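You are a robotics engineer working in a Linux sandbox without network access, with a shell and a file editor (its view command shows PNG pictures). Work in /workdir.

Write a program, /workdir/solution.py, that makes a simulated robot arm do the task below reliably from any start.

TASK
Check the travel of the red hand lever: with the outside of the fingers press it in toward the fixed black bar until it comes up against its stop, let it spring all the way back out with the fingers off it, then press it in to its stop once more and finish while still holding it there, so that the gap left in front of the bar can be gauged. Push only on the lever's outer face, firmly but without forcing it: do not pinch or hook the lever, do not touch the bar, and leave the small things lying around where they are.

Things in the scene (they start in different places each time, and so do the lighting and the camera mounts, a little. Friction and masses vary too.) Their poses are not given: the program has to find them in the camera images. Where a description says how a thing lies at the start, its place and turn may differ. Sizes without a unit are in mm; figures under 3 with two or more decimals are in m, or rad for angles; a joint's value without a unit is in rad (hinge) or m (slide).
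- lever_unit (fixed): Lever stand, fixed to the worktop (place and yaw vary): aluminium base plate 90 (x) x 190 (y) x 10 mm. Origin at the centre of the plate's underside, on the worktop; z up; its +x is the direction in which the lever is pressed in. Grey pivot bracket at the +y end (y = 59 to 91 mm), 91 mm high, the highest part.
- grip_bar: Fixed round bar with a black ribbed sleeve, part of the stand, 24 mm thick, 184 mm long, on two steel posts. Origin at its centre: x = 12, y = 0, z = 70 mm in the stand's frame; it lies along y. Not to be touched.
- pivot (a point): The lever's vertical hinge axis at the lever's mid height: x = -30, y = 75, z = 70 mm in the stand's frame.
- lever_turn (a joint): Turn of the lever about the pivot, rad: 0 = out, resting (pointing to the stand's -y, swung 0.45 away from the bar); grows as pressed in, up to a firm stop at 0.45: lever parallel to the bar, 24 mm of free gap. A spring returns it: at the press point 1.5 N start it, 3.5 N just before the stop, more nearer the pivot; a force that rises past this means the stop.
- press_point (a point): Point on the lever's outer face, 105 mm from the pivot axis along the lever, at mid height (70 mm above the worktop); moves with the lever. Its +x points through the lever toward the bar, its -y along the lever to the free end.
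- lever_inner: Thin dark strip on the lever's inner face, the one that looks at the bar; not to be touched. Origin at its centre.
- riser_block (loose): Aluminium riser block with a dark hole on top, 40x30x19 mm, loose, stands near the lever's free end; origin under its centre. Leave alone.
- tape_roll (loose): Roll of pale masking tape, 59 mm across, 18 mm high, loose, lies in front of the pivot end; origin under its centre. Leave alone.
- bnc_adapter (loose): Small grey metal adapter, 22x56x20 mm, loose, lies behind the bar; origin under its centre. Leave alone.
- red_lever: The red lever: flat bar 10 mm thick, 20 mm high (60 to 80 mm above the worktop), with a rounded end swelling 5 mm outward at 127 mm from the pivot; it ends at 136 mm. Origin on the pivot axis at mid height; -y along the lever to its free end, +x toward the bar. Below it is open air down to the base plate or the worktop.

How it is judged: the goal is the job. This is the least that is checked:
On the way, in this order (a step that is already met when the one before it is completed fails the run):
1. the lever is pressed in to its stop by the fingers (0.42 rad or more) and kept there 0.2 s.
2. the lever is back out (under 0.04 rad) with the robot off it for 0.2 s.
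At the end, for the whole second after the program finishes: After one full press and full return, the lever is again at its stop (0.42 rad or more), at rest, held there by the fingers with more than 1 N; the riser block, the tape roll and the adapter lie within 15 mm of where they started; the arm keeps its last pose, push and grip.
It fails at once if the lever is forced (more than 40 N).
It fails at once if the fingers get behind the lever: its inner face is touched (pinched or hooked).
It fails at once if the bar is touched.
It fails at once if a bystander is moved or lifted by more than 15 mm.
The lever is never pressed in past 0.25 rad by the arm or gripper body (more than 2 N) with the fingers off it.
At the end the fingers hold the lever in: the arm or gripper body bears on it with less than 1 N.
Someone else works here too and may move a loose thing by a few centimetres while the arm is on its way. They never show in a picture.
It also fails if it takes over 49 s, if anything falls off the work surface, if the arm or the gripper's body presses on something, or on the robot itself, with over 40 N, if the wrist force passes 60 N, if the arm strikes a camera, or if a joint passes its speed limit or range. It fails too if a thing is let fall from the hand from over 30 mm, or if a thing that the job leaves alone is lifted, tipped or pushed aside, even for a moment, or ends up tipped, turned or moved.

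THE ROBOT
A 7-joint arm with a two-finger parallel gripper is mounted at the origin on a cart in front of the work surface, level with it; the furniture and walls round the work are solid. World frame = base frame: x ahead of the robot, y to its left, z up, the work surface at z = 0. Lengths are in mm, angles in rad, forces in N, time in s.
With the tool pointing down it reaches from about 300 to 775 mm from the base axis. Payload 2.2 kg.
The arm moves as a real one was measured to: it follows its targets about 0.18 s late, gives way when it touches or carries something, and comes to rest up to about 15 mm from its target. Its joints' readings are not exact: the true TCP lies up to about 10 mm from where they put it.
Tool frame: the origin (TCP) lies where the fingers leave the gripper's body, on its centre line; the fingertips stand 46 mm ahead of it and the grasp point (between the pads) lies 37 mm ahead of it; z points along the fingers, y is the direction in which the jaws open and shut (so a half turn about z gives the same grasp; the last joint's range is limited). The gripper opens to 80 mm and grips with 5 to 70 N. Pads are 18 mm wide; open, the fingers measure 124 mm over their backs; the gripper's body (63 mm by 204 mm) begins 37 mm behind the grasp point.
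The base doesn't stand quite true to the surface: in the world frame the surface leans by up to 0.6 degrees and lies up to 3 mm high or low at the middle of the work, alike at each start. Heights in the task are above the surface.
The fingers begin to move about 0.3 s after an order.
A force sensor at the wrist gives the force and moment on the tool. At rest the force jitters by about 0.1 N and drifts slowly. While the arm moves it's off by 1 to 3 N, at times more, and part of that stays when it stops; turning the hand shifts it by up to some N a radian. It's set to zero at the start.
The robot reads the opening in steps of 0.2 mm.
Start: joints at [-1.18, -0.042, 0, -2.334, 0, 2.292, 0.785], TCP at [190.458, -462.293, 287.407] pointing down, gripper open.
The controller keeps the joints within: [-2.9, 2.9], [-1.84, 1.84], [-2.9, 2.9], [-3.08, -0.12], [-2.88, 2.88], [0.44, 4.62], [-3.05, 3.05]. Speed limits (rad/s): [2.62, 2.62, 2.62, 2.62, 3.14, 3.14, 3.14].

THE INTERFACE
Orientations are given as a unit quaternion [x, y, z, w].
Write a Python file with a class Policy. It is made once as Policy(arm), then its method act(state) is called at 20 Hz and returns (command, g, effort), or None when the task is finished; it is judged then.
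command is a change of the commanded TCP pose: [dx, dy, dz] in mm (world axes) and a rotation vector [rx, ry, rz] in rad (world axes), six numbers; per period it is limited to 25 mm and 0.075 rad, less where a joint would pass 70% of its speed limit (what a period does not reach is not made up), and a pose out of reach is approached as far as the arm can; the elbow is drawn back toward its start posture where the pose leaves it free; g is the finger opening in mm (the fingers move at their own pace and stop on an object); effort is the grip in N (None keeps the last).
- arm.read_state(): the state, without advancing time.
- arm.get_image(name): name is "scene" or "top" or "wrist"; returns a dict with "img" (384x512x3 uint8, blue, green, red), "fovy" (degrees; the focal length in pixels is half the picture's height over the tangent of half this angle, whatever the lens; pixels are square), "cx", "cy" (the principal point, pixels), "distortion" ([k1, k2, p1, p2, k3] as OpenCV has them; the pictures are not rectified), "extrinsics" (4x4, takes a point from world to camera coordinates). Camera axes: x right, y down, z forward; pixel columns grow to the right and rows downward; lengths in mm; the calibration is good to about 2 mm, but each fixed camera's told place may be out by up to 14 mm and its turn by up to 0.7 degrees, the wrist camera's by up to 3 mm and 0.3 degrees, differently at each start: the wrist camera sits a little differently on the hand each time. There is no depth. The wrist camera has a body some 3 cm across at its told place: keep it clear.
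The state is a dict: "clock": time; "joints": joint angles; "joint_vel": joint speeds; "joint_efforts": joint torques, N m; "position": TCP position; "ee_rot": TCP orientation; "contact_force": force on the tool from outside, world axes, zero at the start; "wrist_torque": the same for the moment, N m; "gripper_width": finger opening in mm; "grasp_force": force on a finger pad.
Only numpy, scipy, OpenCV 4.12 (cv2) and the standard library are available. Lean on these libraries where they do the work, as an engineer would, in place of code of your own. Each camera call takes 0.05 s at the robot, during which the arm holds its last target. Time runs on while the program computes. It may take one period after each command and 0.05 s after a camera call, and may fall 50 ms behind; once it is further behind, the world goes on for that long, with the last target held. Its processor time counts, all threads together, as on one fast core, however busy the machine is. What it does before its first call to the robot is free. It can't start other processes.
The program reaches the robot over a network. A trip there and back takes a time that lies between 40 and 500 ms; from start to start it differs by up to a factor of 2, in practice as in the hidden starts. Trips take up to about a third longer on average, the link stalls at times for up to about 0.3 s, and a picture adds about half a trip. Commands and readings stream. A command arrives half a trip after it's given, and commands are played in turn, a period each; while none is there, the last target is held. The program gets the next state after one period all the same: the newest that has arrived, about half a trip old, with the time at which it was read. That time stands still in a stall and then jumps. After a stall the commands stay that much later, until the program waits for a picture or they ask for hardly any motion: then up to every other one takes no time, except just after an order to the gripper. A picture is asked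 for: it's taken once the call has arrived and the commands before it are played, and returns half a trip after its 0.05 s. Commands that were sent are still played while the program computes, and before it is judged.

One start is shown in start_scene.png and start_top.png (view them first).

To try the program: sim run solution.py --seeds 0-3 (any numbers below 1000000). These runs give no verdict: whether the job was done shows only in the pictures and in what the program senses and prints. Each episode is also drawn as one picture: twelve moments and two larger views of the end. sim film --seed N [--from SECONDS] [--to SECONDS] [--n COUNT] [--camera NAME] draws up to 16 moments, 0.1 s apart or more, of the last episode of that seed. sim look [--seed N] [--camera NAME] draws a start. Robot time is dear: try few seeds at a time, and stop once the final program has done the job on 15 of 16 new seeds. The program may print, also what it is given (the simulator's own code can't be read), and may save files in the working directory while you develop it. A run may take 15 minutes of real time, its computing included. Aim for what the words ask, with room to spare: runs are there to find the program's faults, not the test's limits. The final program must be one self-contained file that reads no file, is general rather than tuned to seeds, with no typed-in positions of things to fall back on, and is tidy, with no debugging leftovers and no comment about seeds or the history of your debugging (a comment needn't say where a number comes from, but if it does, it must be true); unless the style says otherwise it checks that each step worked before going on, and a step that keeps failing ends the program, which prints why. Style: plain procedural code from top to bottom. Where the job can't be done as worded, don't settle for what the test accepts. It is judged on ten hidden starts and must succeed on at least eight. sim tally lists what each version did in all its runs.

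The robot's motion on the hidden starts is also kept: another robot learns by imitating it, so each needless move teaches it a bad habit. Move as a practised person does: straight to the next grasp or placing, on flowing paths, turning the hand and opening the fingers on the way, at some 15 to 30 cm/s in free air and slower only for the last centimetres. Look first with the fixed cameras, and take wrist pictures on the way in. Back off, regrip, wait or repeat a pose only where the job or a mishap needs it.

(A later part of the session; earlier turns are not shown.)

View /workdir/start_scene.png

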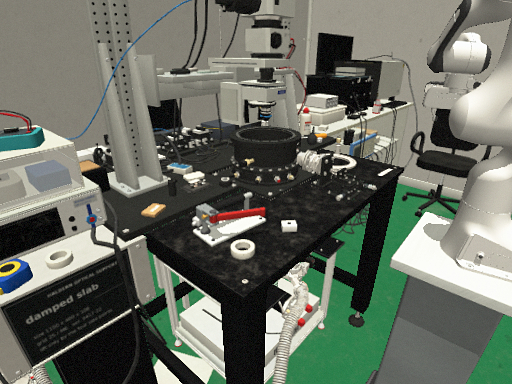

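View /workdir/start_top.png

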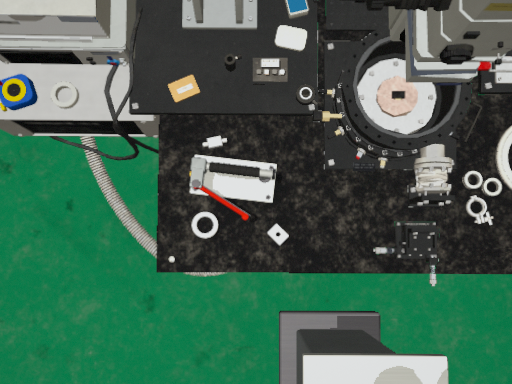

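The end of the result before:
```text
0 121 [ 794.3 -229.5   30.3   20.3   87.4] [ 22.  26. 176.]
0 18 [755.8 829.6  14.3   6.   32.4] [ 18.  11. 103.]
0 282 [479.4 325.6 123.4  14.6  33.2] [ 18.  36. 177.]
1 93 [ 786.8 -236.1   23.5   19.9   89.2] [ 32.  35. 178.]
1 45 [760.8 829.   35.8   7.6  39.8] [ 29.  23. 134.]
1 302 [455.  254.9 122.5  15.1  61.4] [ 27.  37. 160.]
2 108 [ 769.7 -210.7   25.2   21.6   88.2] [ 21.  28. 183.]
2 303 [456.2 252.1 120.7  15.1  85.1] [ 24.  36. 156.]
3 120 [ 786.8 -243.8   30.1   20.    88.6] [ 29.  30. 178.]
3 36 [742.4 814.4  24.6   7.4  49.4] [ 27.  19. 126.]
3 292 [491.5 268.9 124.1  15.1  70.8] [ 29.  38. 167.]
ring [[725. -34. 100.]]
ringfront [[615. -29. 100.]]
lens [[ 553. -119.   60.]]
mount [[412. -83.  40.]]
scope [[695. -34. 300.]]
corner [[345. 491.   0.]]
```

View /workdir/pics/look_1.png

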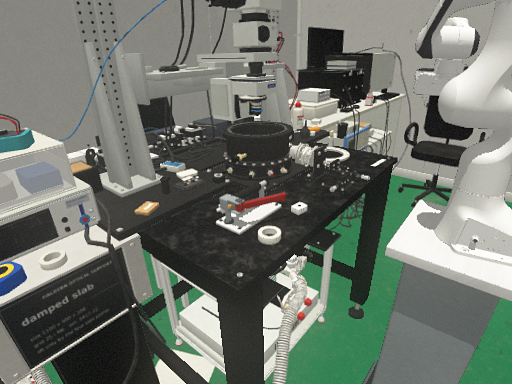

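```bash
cd /workdir; cat > dev/explore.py <<'E'
import numpy as np, cv2, pickle, time, os
from scipy.spatial.transform import Rotation as R
def K(p):
    f=192/np.tan(np.radians(p['fovy'])/2);return np.array([[f,0,p['cx']],[0,f,p['cy']],[0,0,1]])
def onplane(p,px,z):
    n=cv2.undistortPoints(np.float64(px).reshape(-1,1,2),K(p),p['distortion']).reshape(-1,2)
    T=np.linalg.inv(p['extrinsics']);r=np.c_[n,np.ones(len(n))]@T[:3,:3].T
    return T[:3,3]+r*((z-T[2,3])/r[:,2])[:,None]
class Policy:
    def __init__(s, arm):
        s.arm=arm; s.g=None; s.log=[]; s.pics=[]
    def act(s, st):
        s.st=st
        if s.g is None: s.g=s.run()
        c=next(s.g,None)
        s.log.append((st,s.cmd.copy()))
        if c is None:
            pickle.dump((s.log,s.pics),open('/workdir/dev/e_%d.pkl'%int(abs(s.pics[0]['extrinsics'][0,3]*100)),'wb'))
        return c
    def pic(s,n):
        t=s.st['clock'];p=s.arm.get_image(n);p['st']=s.arm.read_state();p['t0']=t;s.pics.append(p);return p
    def go(s,f,T):
        n=int(T*20)
        for i in range(1,n+1):
            u=i/n;u=u**3*(10-15*u+6*u*u)
            q=f(u);d=q-s.cmd;s.cmd=q
            yield [d[0],d[1],d[2],0,0,d[3]],0,20
    def wait(s,T):
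        for i in range(int(T*20)): yield [0]*6,0,20
    def run(s):
        s.cmd=np.array([190.458,-462.293,287.407,-1.18])
        p=s.pic('top');im=p['img'].astype(float)
        m=((im[...,2]-np.maximum(im[...,0],im[...,1]))>0.45*im[...,2])&(im[...,2]>60)
        n,l,st,c=cv2.connectedComponentsWithStats(m.astype(np.uint8))
        i=1+np.argmax(st[1:,4]);v,u=np.nonzero(l==i);P=onplane(p,np.c_[u,v],80)[:,:2]
        c=P.mean(0);d=np.linalg.svd(P-c)[2][0];d*=-np.sign(d[1]);nrm=np.array([-d[1],d[0]])
        yaw=np.arctan2(nrm[1],nrm[0])
        goal=np.r_[c+d*22-nrm*30,240,yaw];a=s.cmd.copy()
        yield from s.go(lambda u:a+(goal-a)*u+np.array([70,0,0,0])*4*u*(1-u),4.5)
        s.pic('wrist')
        yield from s.wait(1.0)
        s.pic('wrist')
        a=s.cmd.copy()
        yield from s.go(lambda u:a+np.array([0,0,-70,0])*u,1.0)
        s.pic('wrist')
        yield from s.wait(1.0)
        s.pic('wrist');s.pic('scene')
        a=s.cmd.copy()
        yield from s.go(lambda u:a+np.r_[nrm*60,0,0.45]*u,1.5)
        yield from s.wait(1.5)
        s.pic('wrist')
        a=s.cmd.copy()
        yield from s.go(lambda u:a-np.r_[nrm*60,0,0.45]*u,1.5)
        yield from s.wait(1.5)
E
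sim run dev/explore.py --seeds 4-6; ls dev pics
```

```text
seed 4: ran (15.99 s)
  peaks (forces smoothed over 0.04 s; joint_speed as a share of its limit): {'wrist_N': 0.84, 'joint_speed': 0.23}
seed 5: ran (15.69 s)
  peaks (forces smoothed over 0.04 s; joint_speed as a share of its limit): {'wrist_N': 1.12, 'joint_speed': 0.2}
seed 6: ran (15.86 s)
  peaks (forces smoothed over 0.04 s; joint_speed as a share of its limit): {'wrist_N': 1.13, 'joint_speed': 0.24}
seed 4 drawn, picture: /workdir/pics/film_7_4.png
seed 5 drawn, picture: /workdir/pics/film_7_5.png
seed 6 drawn, picture: /workdir/pics/film_7_6.png
3 run
dev:
a.py
e_23989.pkl
e_27482.pkl
e_27820.pkl
explore.py
g_0.pkl
g_1.pkl
g_2.pkl
g_3.pkl
grab.py
s.png
t.png
tz.png
v.py
w.png

pics:
film_7_4.png
film_7_5.png
film_7_6.png
look_1.png
```

```bash
cd /workdir; cat > dev/b.py <<'E'
import pickle,cv2,numpy as np,glob
from scipy.spatial.transform import Rotation as R
np.set_printoptions(precision=2,suppress=True,linewidth=200)
rows=[]
for j,f in enumerate(sorted(glob.glob('dev/e_*.pkl'))):
    log,pics=pickle.load(open(f,'rb'))
    w=[p for p in pics if p['fovy']>60 and p['fovy']<63]
    rows.append(np.hstack([w[i]['img'] for i in (0,3,4)]))
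    for p in w:
        T=np.linalg.inv(p['extrinsics']);print('pic',p['t0'],p['st']['clock'],T[:3,3])
    for i,(st,c) in enumerate(log):
        if i%5==0 and j==0 or i%20==0:
            e=(R.from_quat(st['ee_rot'])*(R.from_euler('z',c[3])*R.from_euler('x',np.pi)).inv()).as_rotvec()
            print(i,round(st['clock'],2),c,st['position']-c[:3],e*100,st['contact_force'],round(st['gripper_width'],1))
cv2.imwrite('dev/w.png',np.vstack(rows))
E
python3 dev/b.py
```

View /workdir/dev/w.png

View /workdir/pics/film_7_4.png

```text
pic 4.5917 4.9333 [435.36 280.05 281.9 ]
pic 5.9333 6.05 [435.82 280.5  281.47]
pic 7.05 7.1667 [440.81 283.71 214.65]
pic 8.1667 8.2833 [440.63 284.08 209.36]
pic 11.3917 11.5083 [498.89 297.35 212.5 ]
0 0.0 [ 190.46 -462.28  287.41   -1.18] [-0.45  1.05 -0.98] [ 0.23  0.1  -0.  ] [0. 0. 0.] 80.6
5 0.34 [ 191.69 -460.22  287.28   -1.18] [-1.69 -1.02 -0.86] [ 0.23  0.1  -0.25] [ 0.05  0.07 -0.05] 80.6
10 0.59 [ 197.37 -450.6   286.69   -1.17] [ -7.35 -10.13  -0.82] [ 0.35  0.15 -1.33] [ 0.14 -0.13  0.35] 68.9
15 0.84 [ 209.51 -429.49  285.4    -1.14] [-14.5  -25.68  -3.17] [ 1.12  0.52 -2.42] [-0.24 -0.53  0.63] 44.0
20 0.95 [ 228.46 -395.    283.3    -1.1 ] [-28.63 -54.53  -3.25] [ 1.61  0.82 -5.08] [-0.42  0.81 -0.86] 33.2
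25 1.34 [ 253.04 -346.91  280.36   -1.05] [-39.88 -79.23  -0.44] [ 1.9   1.35 -6.95] [-0.09 -0.44  0.28] 0.5
30 1.59 [ 280.89 -286.45  276.66   -0.98] [ -53.45 -116.08    0.11] [  2.08   1.88 -10.64] [-1.2  -1.72  1.31] 0.5
35 1.84 [ 309.07 -215.97  272.36   -0.89] [ -51.54 -136.62    1.53] [  2.23   2.14 -13.  ] [-1.01 -1.05 -0.63] 0.5
40 2.09 [ 334.67 -138.64  267.63   -0.8 ] [ -47.6  -151.55    3.62] [  2.26   2.27 -14.95] [-1.07  1.31  0.1 ] 0.5
45 2.34 [355.4  -58.15 262.72  -0.71] [ -39.42 -159.03    4.9 ] [  2.13   2.49 -16.13] [-0.61  0.76  0.23] 0.5
50 2.59 [370.    21.54 257.85  -0.62] [ -29.26 -158.94    5.77] [  1.63   2.64 -16.46] [ 0.42 -0.05  1.3 ] 0.5
55 2.84 [378.34  96.56 253.26  -0.53] [ -19.08 -152.38    6.32] [  0.82   2.51 -15.91] [-0.96 -0.61  0.36] 0.5
60 3.09 [381.36 163.37 249.18  -0.45] [ -15.32 -141.56    7.59] [ -1.     1.27 -14.56] [0.48 2.09 0.76] 0.5
65 3.34 [380.7  219.1  245.78  -0.39] [ -12.67 -125.51    8.58] [ -1.96  -0.21 -12.6 ] [-0.39  2.56  1.09] 0.5
70 3.59 [378.25 261.83 243.17  -0.34] [  -7.72 -103.03    7.62] [ -0.95  -0.28 -10.38] [-1.52 -0.29  0.61] 0.5
75 3.84 [375.61 290.85 241.39  -0.3 ] [ -4.79 -78.07   5.42] [-1.03 -0.07 -7.32] [-1.   -0.53 -0.48] 0.5
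80 4.09 [373.8  307.03 240.41  -0.28] [ -4.61 -51.97   3.19] [-0.96  0.23 -4.16] [-1.22 -0.84 -0.43] 0.5
85 4.34 [373.06 313.03 240.04  -0.28] [ -6.58 -27.55   1.2 ] [-0.7   0.48 -1.32] [-0.6   1.2  -0.03] 0.5
90 4.59 [372.98 313.67 240.    -0.28] [ -7.14 -12.1   -0.4 ] [-0.31  0.72  0.5 ] [-1.25 -0.35  0.19] 0.5
95 5.18 [372.98 313.67 240.    -0.28] [-6.34 -5.57 -1.68] [0.05 1.06 1.25] [-1.3  -0.25 -0.07] 0.5
100 5.42 [372.98 313.67 240.    -0.28] [-6.34 -5.55 -1.61] [0.08 1.08 1.23] [-1.2  -0.12  0.09] 0.5
105 5.67 [372.98 313.67 240.    -0.28] [-6.43 -5.45 -1.62] [0.11 1.1  1.26] [-1.04  0.    0.12] 0.5
110 5.93 [372.98 313.67 239.92  -0.28] [-6.41 -5.48 -1.63] [0.14 1.15 1.24] [-1.09 -0.17  0.16] 0.5
115 6.3 [372.98 313.67 228.58  -0.28] [-6.41 -5.51  9.48] [0.15 1.22 1.23] [-1.22 -0.06  0.18] 0.5
120 6.55 [372.98 313.67 198.48  -0.28] [-5.62 -4.92 33.2 ] [-0.01  1.26  1.3 ] [-1.47 -0.79  0.86] 0.5
125 6.8 [372.98 313.67 174.05  -0.28] [-2.62 -2.6  31.29] [0.03 1.25 1.27] [-0.36  0.22  1.41] 0.5
130 7.05 [372.98 313.67 170.    -0.28] [-1.75 -2.28  5.16] [-0.07  2.    1.19] [-1.4   0.66  0.18] 0.5
135 7.42 [372.98 313.67 170.    -0.28] [-2.21 -2.14 -3.03] [-0.23  2.24  1.27] [-0.96  0.17  0.52] 0.5
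140 7.67 [372.98 313.67 170.    -0.28] [-2.13 -2.23 -3.29] [-0.45  2.06  1.35] [-0.84 -0.08  0.18] 0.5
145 7.92 [372.98 313.67 170.    -0.28] [-2.02 -2.35 -3.53] [-0.67  1.88  1.4 ] [-1.16 -0.14  0.17] 0.5
150 8.17 [373.   313.66 170.    -0.28] [-1.93 -2.49 -3.74] [-0.87  1.72  1.43] [-1.03  0.04  0.32] 0.5
155 8.63 [376.33 312.72 170.    -0.25] [-5.11 -1.71 -3.9 ] [-1.09  1.54 -1.11] [-1.13 -0.2   0.18] 0.5
160 8.89 [388.08 309.39 170.    -0.16] [-16.12   0.89  -3.98] [ -1.24   1.33 -10.  ] [-1.84  0.25  0.2 ] 0.5
165 9.14 [405.44 304.47 170.    -0.02] [-26.02   2.02  -1.69] [ -0.98   0.63 -15.86] [-1.53  0.5   0.51] 0.5
170 9.39 [421.29 299.97 170.     0.1 ] [-26.54   2.68   0.39] [ -0.26  -0.27 -15.33] [-0.57 -0.49 -0.73] 0.5
175 9.64 [429.6  297.62 170.     0.17] [-17.61   0.41  -0.85] [ 0.29 -0.71 -9.66] [-1.36 -0.16 -0.36] 0.5
180 9.89 [430.71 297.3  170.     0.17] [-8.88 -1.13 -1.98] [ 0.36 -0.8  -3.49] [-1.49  0.21 -0.11] 0.5
185 10.14 [430.71 297.3  170.     0.17] [-6.66 -1.38 -2.16] [ 0.32 -0.81 -1.78] [-1.29 -0.13  0.14] 0.5
190 10.39 [430.71 297.3  170.     0.17] [-5.94 -2.41 -2.18] [ 0.27 -0.84 -1.61] [-1.82 -0.34 -0.27] 0.5
195 10.64 [430.71 297.3  170.     0.17] [-5.5  -3.07 -2.26] [ 0.15 -0.9  -1.54] [-1.75 -0.55  0.16] 0.5
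200 10.88 [430.71 297.3  170.     0.17] [-5.56 -3.   -2.32] [ 0.02 -0.98 -1.44] [-1.55 -0.2   0.11] 0.5
205 11.14 [430.71 297.3  170.     0.17] [-5.46 -3.07 -2.32] [-0.11 -1.08 -1.34] [-1.45 -0.36  0.21] 0.5
210 11.39 [430.69 297.31 170.     0.17] [-5.3  -3.25 -2.35] [-0.23 -1.16 -1.25] [-1.68 -0.25  0.19] 0.5
215 11.76 [427.36 298.25 170.     0.15] [-1.93 -4.27 -2.41] [-0.37 -1.22  1.41] [-1.46 -0.07  0.17] 0.5
220 12.01 [415.61 301.59 170.     0.06] [ 9.16 -6.67 -2.47] [-0.22 -1.05 10.12] [-1.67 -0.85  0.33] 0.5
225 12.22 [398.25 306.51 170.    -0.08] [22.48 -6.8  -2.9 ] [-0.16 -0.79 18.03] [-1.04 -0.14  0.4 ] 0.5
230 12.51 [382.4 311.  170.   -0.2] [23.87 -2.61 -8.05] [-0.92  0.42 19.28] [-1.16  0.2  -0.4 ] 0.5
235 12.76 [374.09 313.36 170.    -0.27] [21.31 -2.18 -9.24] [-1.4   1.05 15.14] [-1.65 -0.88  0.53] 0.5
240 13.01 [372.98 313.67 170.    -0.28] [ 8.2   1.68 -8.11] [-1.83  1.35  6.66] [-1.68 -0.41 -0.56] 0.5
245 13.26 [372.98 313.67 170.    -0.28] [ 3.37  1.83 -7.35] [-1.91  1.36  3.06] [-1.08 -0.11 -0.42] 0.5
250 13.5 [372.98 313.67 170.    -0.28] [ 3.86  0.73 -7.41] [-1.9   1.37  2.52] [-1.13 -0.05 -0.08] 0.5
255 13.76 [372.98 313.67 170.    -0.28] [ 3.86  0.73 -7.41] [-1.9   1.37  2.47] [-1.06 -0.19 -0.  ] 0.5
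260 14.0 [372.98 313.67 170.    -0.28] [ 3.8   0.8  -7.42] [-1.9   1.37  2.46] [-1.05 -0.09 -0.26] 0.5
265 14.26 [372.98 313.67 170.    -0.28] [ 3.82  0.77 -7.43] [-1.91  1.36  2.43] [-1.03 -0.12  0.17] 0.5
270 14.5 [372.98 313.67 170.    -0.28] [ 3.78  0.79 -7.44] [-1.91  1.36  2.42] [-0.96 -0.25 -0.03] 0.5
pic 4.5917 4.775 [534.62 213.5  281.2 ]
pic 5.775 5.8833 [536.09 213.68 280.69]
pic 6.8833 7.0 [539.58 215.13 213.57]
pic 8.0 8.1167 [539.6  215.52 208.7 ]
pic 11.2333 11.35 [598.65 228.45 212.06]
0 0.0 [ 190.47 -462.28  287.41   -1.18] [-0.44  1.08 -0.99] [0.24 0.1  0.  ] [0. 0. 0.] 80.6
20 1.09 [ 237.18 -400.85  283.3    -1.1 ] [-25.76 -39.21  -4.67] [ 1.95  1.11 -2.52] [-1.71 -0.64  1.  ] 19.0
40 2.09 [ 376.61 -166.78  267.63   -0.81] [-33.79 -78.57   0.12] [ 1.62  2.15 -7.39] [ 1.81 -0.24  1.66] 0.5
60 3.09 [462.43 108.97 249.18  -0.47] [-27.55 -77.55   6.24] [-0.58  0.4  -8.5 ] [-0.78 -0.23  0.22] 0.5
80 4.09 [473.49 240.14 240.41  -0.3 ] [-10.28 -24.83   0.52] [ 0.43  0.28 -1.51] [-0.2  -0.41  0.11] 0.5
100 5.28 [473.53 246.2  240.    -0.3 ] [-6.03 -3.5  -3.08] [ 0.32 -0.15  1.3 ] [-0.45 -0.62  0.14] 0.5
120 6.38 [473.53 246.2  198.48  -0.3 ] [-5.92 -4.16 32.27] [-1.03  0.26  1.37] [-0.47 -0.17  0.43] 0.5
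140 7.5 [473.53 246.2  170.    -0.3 ] [-3.06 -1.6  -3.9 ] [-0.06  2.02  1.14] [-0.13 -0.63  0.06] 0.5
160 8.73 [488.54 241.61 170.    -0.18] [-17.17   1.79  -4.51] [-1.16  1.35 -9.98] [ 0.06 -0.38 -0.27] 0.5
180 9.73 [530.9  228.64 170.     0.15] [-9.29  0.32 -2.19] [ 0.22 -0.81 -3.56] [ 0.28 -0.68  0.2 ] 0.5
200 10.73 [530.9  228.64 170.     0.15] [-6.02 -1.87 -2.71] [-0.32 -1.01 -1.35] [-0.33 -0.62  0.13] 0.5
220 11.85 [515.9  233.24 170.     0.04] [ 8.72 -5.83 -2.96] [-0.44 -0.94  9.89] [-0.44 -1.16  0.37] 0.5
240 12.85 [473.53 246.2  170.    -0.3 ] [ 5.62  1.53 -7.61] [-1.51  1.58  4.45] [-0.31 -0.36  0.18] 0.5
260 13.85 [473.53 246.2  170.    -0.3 ] [ 3.75  0.41 -7.52] [-1.52  1.57  2.5 ] [-0.35 -0.47 -0.14] 0.5
pic 4.6083 4.9417 [423.57 240.51 282.4 ]
pic 5.9417 6.0833 [424.45 240.54 281.6 ]
pic 7.0833 7.2167 [429.54 243.65 215.04]
pic 8.2167 8.3583 [429.4  244.   209.78]
pic 11.4917 11.6333 [487.88 231.7  213.04]
0 0.0 [ 190.46 -462.28  287.41   -1.18] [-0.43  1.05 -0.98] [0.23 0.1  0.  ] [0. 0. 0.] 80.6
20 1.11 [ 228.91 -396.33  283.3    -1.14] [-22.29 -43.83  -4.76] [ 2.06  1.11 -0.79] [0.53 0.   0.47] 20.6
40 2.11 [ 336.81 -145.06  267.63   -0.97] [-23.99 -89.51   0.46] [ 2.32  2.28 -3.54] [-0.26 -0.35  1.14] 0.5
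60 3.11 [385.5  150.95 249.18  -0.77] [-14.03 -79.55   5.12] [-2.15  0.34 -3.19] [-0.64  0.36 -0.28] 0.5
80 3.97 [378.89 291.76 240.41  -0.68] [ -5.76 -41.6    2.27] [-1.02  0.39 -1.12] [ 0.14 -1.12 -0.87] 0.5
100 5.44 [378.12 298.27 240.    -0.68] [-6.75 -5.63 -1.58] [-0.06  1.25  1.27] [ 0.27 -0.22 -0.  ] 0.5
120 6.58 [378.12 298.27 198.48  -0.68] [-6.03 -4.94 34.71] [-0.06  1.33  1.31] [0.32 0.09 0.27] 0.5
140 7.72 [378.12 298.27 170.    -0.68] [-2.35 -2.24 -3.26] [-0.42  2.16  1.32] [ 0.4  -0.21  0.15] 0.5
160 8.98 [390.35 288.44 170.    -0.56] [-13.57   6.32  -4.  ] [ -1.25   1.5  -10.27] [ 0.57  0.09 -0.19] 0.5
180 9.99 [424.9  260.7  170.    -0.23] [-9.41 -0.93 -0.98] [-0.81 -0.04 -3.49] [ 0.63 -0.64  0.56] 0.5
200 10.98 [424.9  260.7  170.    -0.23] [-6.48 -3.58 -1.45] [-1.02 -0.16 -1.25] [ 0.69 -0.18 -0.03] 0.5
220 12.13 [412.66 270.53 170.    -0.34] [  5.1  -12.3   -1.54] [-0.98 -0.05 10.26] [ 0.88 -0.43  0.02] 0.5
240 13.13 [378.12 298.27 170.    -0.68] [ 3.83  0.33 -6.37] [-1.58  1.09  4.7 ] [ 0.42 -0.44 -0.51] 0.5
260 14.13 [378.12 298.27 170.    -0.68] [ 3.36  0.37 -6.65] [-1.63  1.14  2.42] [ 0.43 -0.25  0.3 ] 0.5
```

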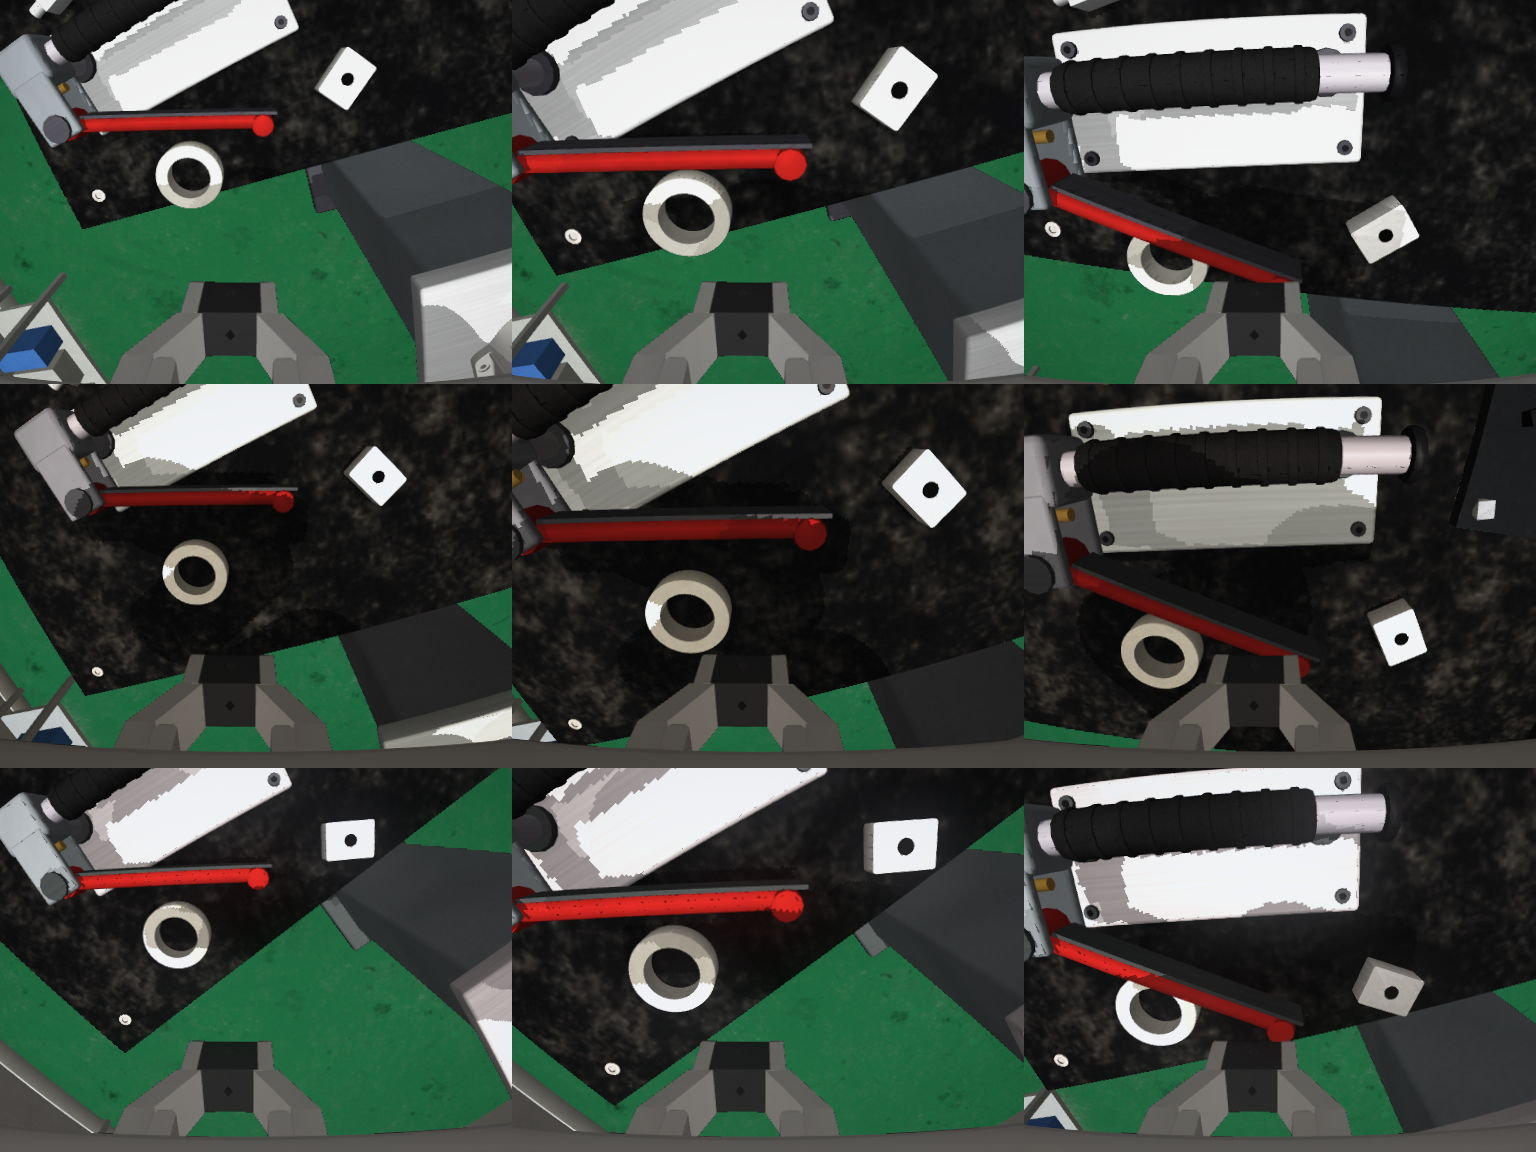

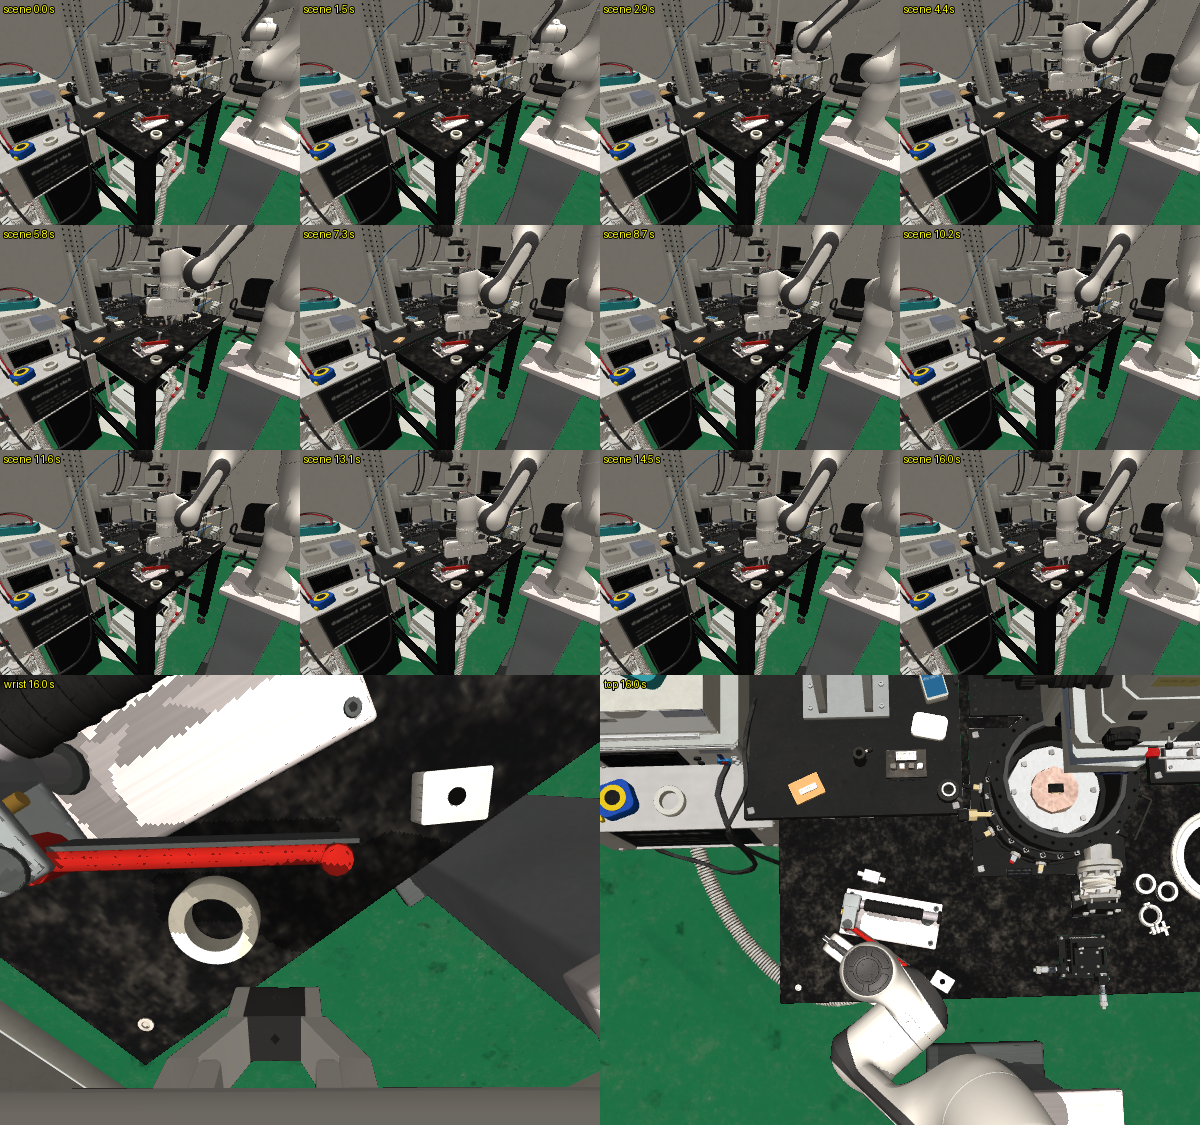

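```bash
cd /workdir; rm dev/e_*.pkl; python3 - <<'E'
s=open('dev/explore.py').read()
i=s.index("        goal=np.r_")
s=s[:i]+'''        goal=np.r_[c+d*22-nrm*40,215,yaw+np.pi/2];a=s.cmd.copy()
        g=s.go(lambda u:a+(goal-a)*u+np.array([60,0,30,0])*4*u*(1-u),4.0)
        for k,x in enumerate(g):
            yield x
            if k in (66,73): s.pic('wrist')
        s.pic('wrist')
        yield from s.wait(0.8)
        s.pic('wrist')
        a=s.cmd.copy()
        g=s.go(lambda u:a+np.array([0,0,-55,0])*u,0.8)
        for k,x in enumerate(g):
            yield x
            if k in (10,): s.pic('wrist')
        yield from s.wait(0.8)
        s.pic('wrist')
'''
open('dev/explore.py','w').write(s)
E
sim run dev/explore.py --seeds 7-10; cat > dev/b.py <<'E'
import pickle,cv2,numpy as np,glob
from scipy.spatial.transform import Rotation as R
np.set_printoptions(precision=2,suppress=True,linewidth=200)
rows=[]
for j,f in enumerate(sorted(glob.glob('dev/e_*.pkl'))):
    log,pics=pickle.load(open(f,'rb'))
    w=pics[1:]
    rows.append(np.hstack([w[i]['img'] for i in (1,3,5)]))
    for p in w:
        T=np.linalg.inv(p['extrinsics']);print('pic',p['t0'],p['st']['clock'],T[:3,3])
    st,c=log[-1];print(st['position']-c[:3],st['joints'],st['contact_force'])
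cv2.imwrite('dev/w.png',np.vstack(rows))
E
python3 dev/b.py
```

View /workdir/dev/w.png

```text
seed 7: ran (8.52 s)
  peaks (forces smoothed over 0.04 s; joint_speed as a share of its limit): {'wrist_N': 1.0, 'joint_speed': 0.28}
seed 8: ran (8.92 s)
  peaks (forces smoothed over 0.04 s; joint_speed as a share of its limit): {'wrist_N': 2.91, 'joint_speed': 0.28}
seed 9: ran (8.53 s)
  peaks (forces smoothed over 0.04 s; joint_speed as a share of its limit): {'wrist_N': 0.98, 'joint_speed': 0.27}
seed 10: ran (8.72 s)
  peaks (forces smoothed over 0.04 s; joint_speed as a share of its limit): {'wrist_N': 1.14, 'joint_speed': 0.3}
seed 7 drawn, picture: /workdir/pics/film_11_7.png
seed 8 drawn, picture: /workdir/pics/film_11_8.png
seed 9 drawn, picture: /workdir/pics/film_11_9.png
seed 10 drawn, picture: /workdir/pics/film_11_10.png
4 run
pic 3.4417 3.5583 [426.02 252.96 271.54]
pic 3.9083 4.0333 [420.11 294.76 261.05]
pic 4.3333 4.45 [418.2  306.72 257.93]
pic 5.25 5.3667 [418.1  307.72 257.8 ]
pic 5.9167 6.0333 [420.27 309.51 240.19]
pic 7.0833 7.2 [420.53 309.45 202.05]
[-3.66 -2.95 -1.11] [ 0.41  0.11  0.18 -2.56 -0.03  2.66  0.36] [-1.27 -0.11  0.34]
pic 3.4417 3.65 [450.   333.41 271.7 ]
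pic 4.0 4.1167 [447.54 379.2  260.95]
pic 4.4083 4.5333 [446.58 392.87 257.43]
pic 5.3333 5.45 [447.64 394.35 255.42]
pic 6.0083 6.2167 [449.12 395.93 238.6 ]
pic 7.275 7.4 [449.72 396.09 200.33]
[-3.54 -2.86 -2.49] [ 0.52  0.28  0.18 -2.3  -0.1   2.57  0.64] [ 0.66 -0.93  0.05]
pic 3.4667 3.8083 [456.41 319.81 270.69]
pic 4.1583 4.2917 [450.65 357.95 261.11]
pic 4.6 4.7417 [448.7  369.42 257.62]
pic 5.5333 5.6917 [449.19 370.11 254.79]
pic 6.25 6.3917 [450.73 371.46 237.81]
pic 7.4417 7.6 [451.35 371.57 200.56]
[-4.15 -2.17 -2.2 ] [ 0.42  0.32  0.15 -2.24 -0.1   2.54 -0.28] [ 1.78  2.03 -0.13]
pic 3.4417 3.5833 [424.98 267.27 270.77]
pic 3.9333 4.0417 [416.55 298.97 261.36]
pic 4.35 4.4667 [414.14 308.1  258.35]
pic 5.2667 5.3833 [414.34 308.31 256.95]
pic 5.9333 6.05 [416.6  309.82 239.35]
pic 7.1 7.2167 [417.03 309.44 202.06]
[-4.93 -1.31 -1.99] [ 0.35  0.24  0.14 -2.37 -0.06  2.59 -0.76] [-1.49  0.06 -0.11]
```

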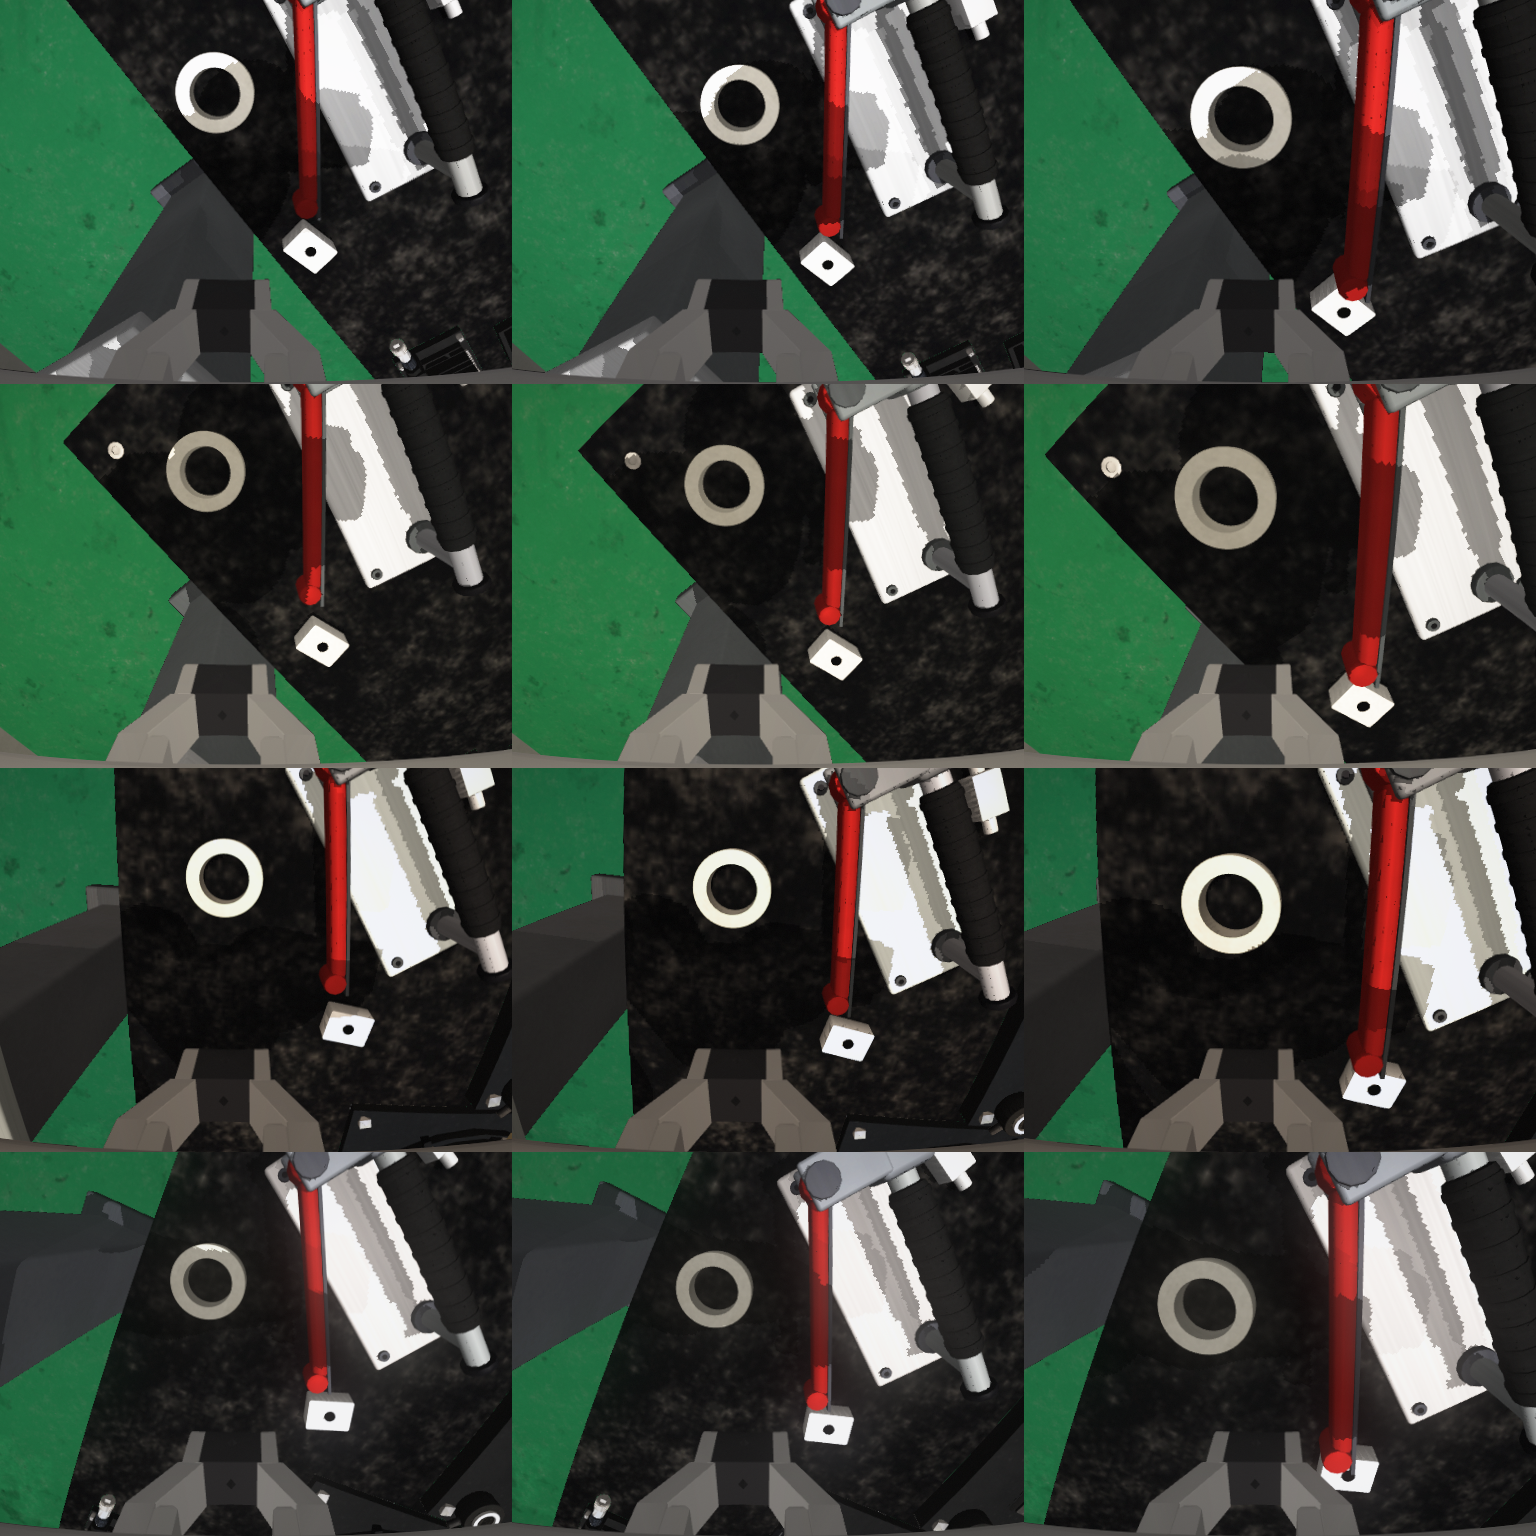

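```bash
cd /workdir; python3 - <<'E'
import cv2,numpy as np
im=cv2.imread('dev/w.png')
a=[cv2.resize(im[r*384:r*384+330,1024+240:1536],None,fx=2.6,fy=2.6,interpolation=cv2.INTER_CUBIC) for r in (1,3)]
cv2.imwrite('dev/z.png',(255*(np.hstack(a)/255.)**0.6).astype(np.uint8))
E
```

View /workdir/dev/z.png

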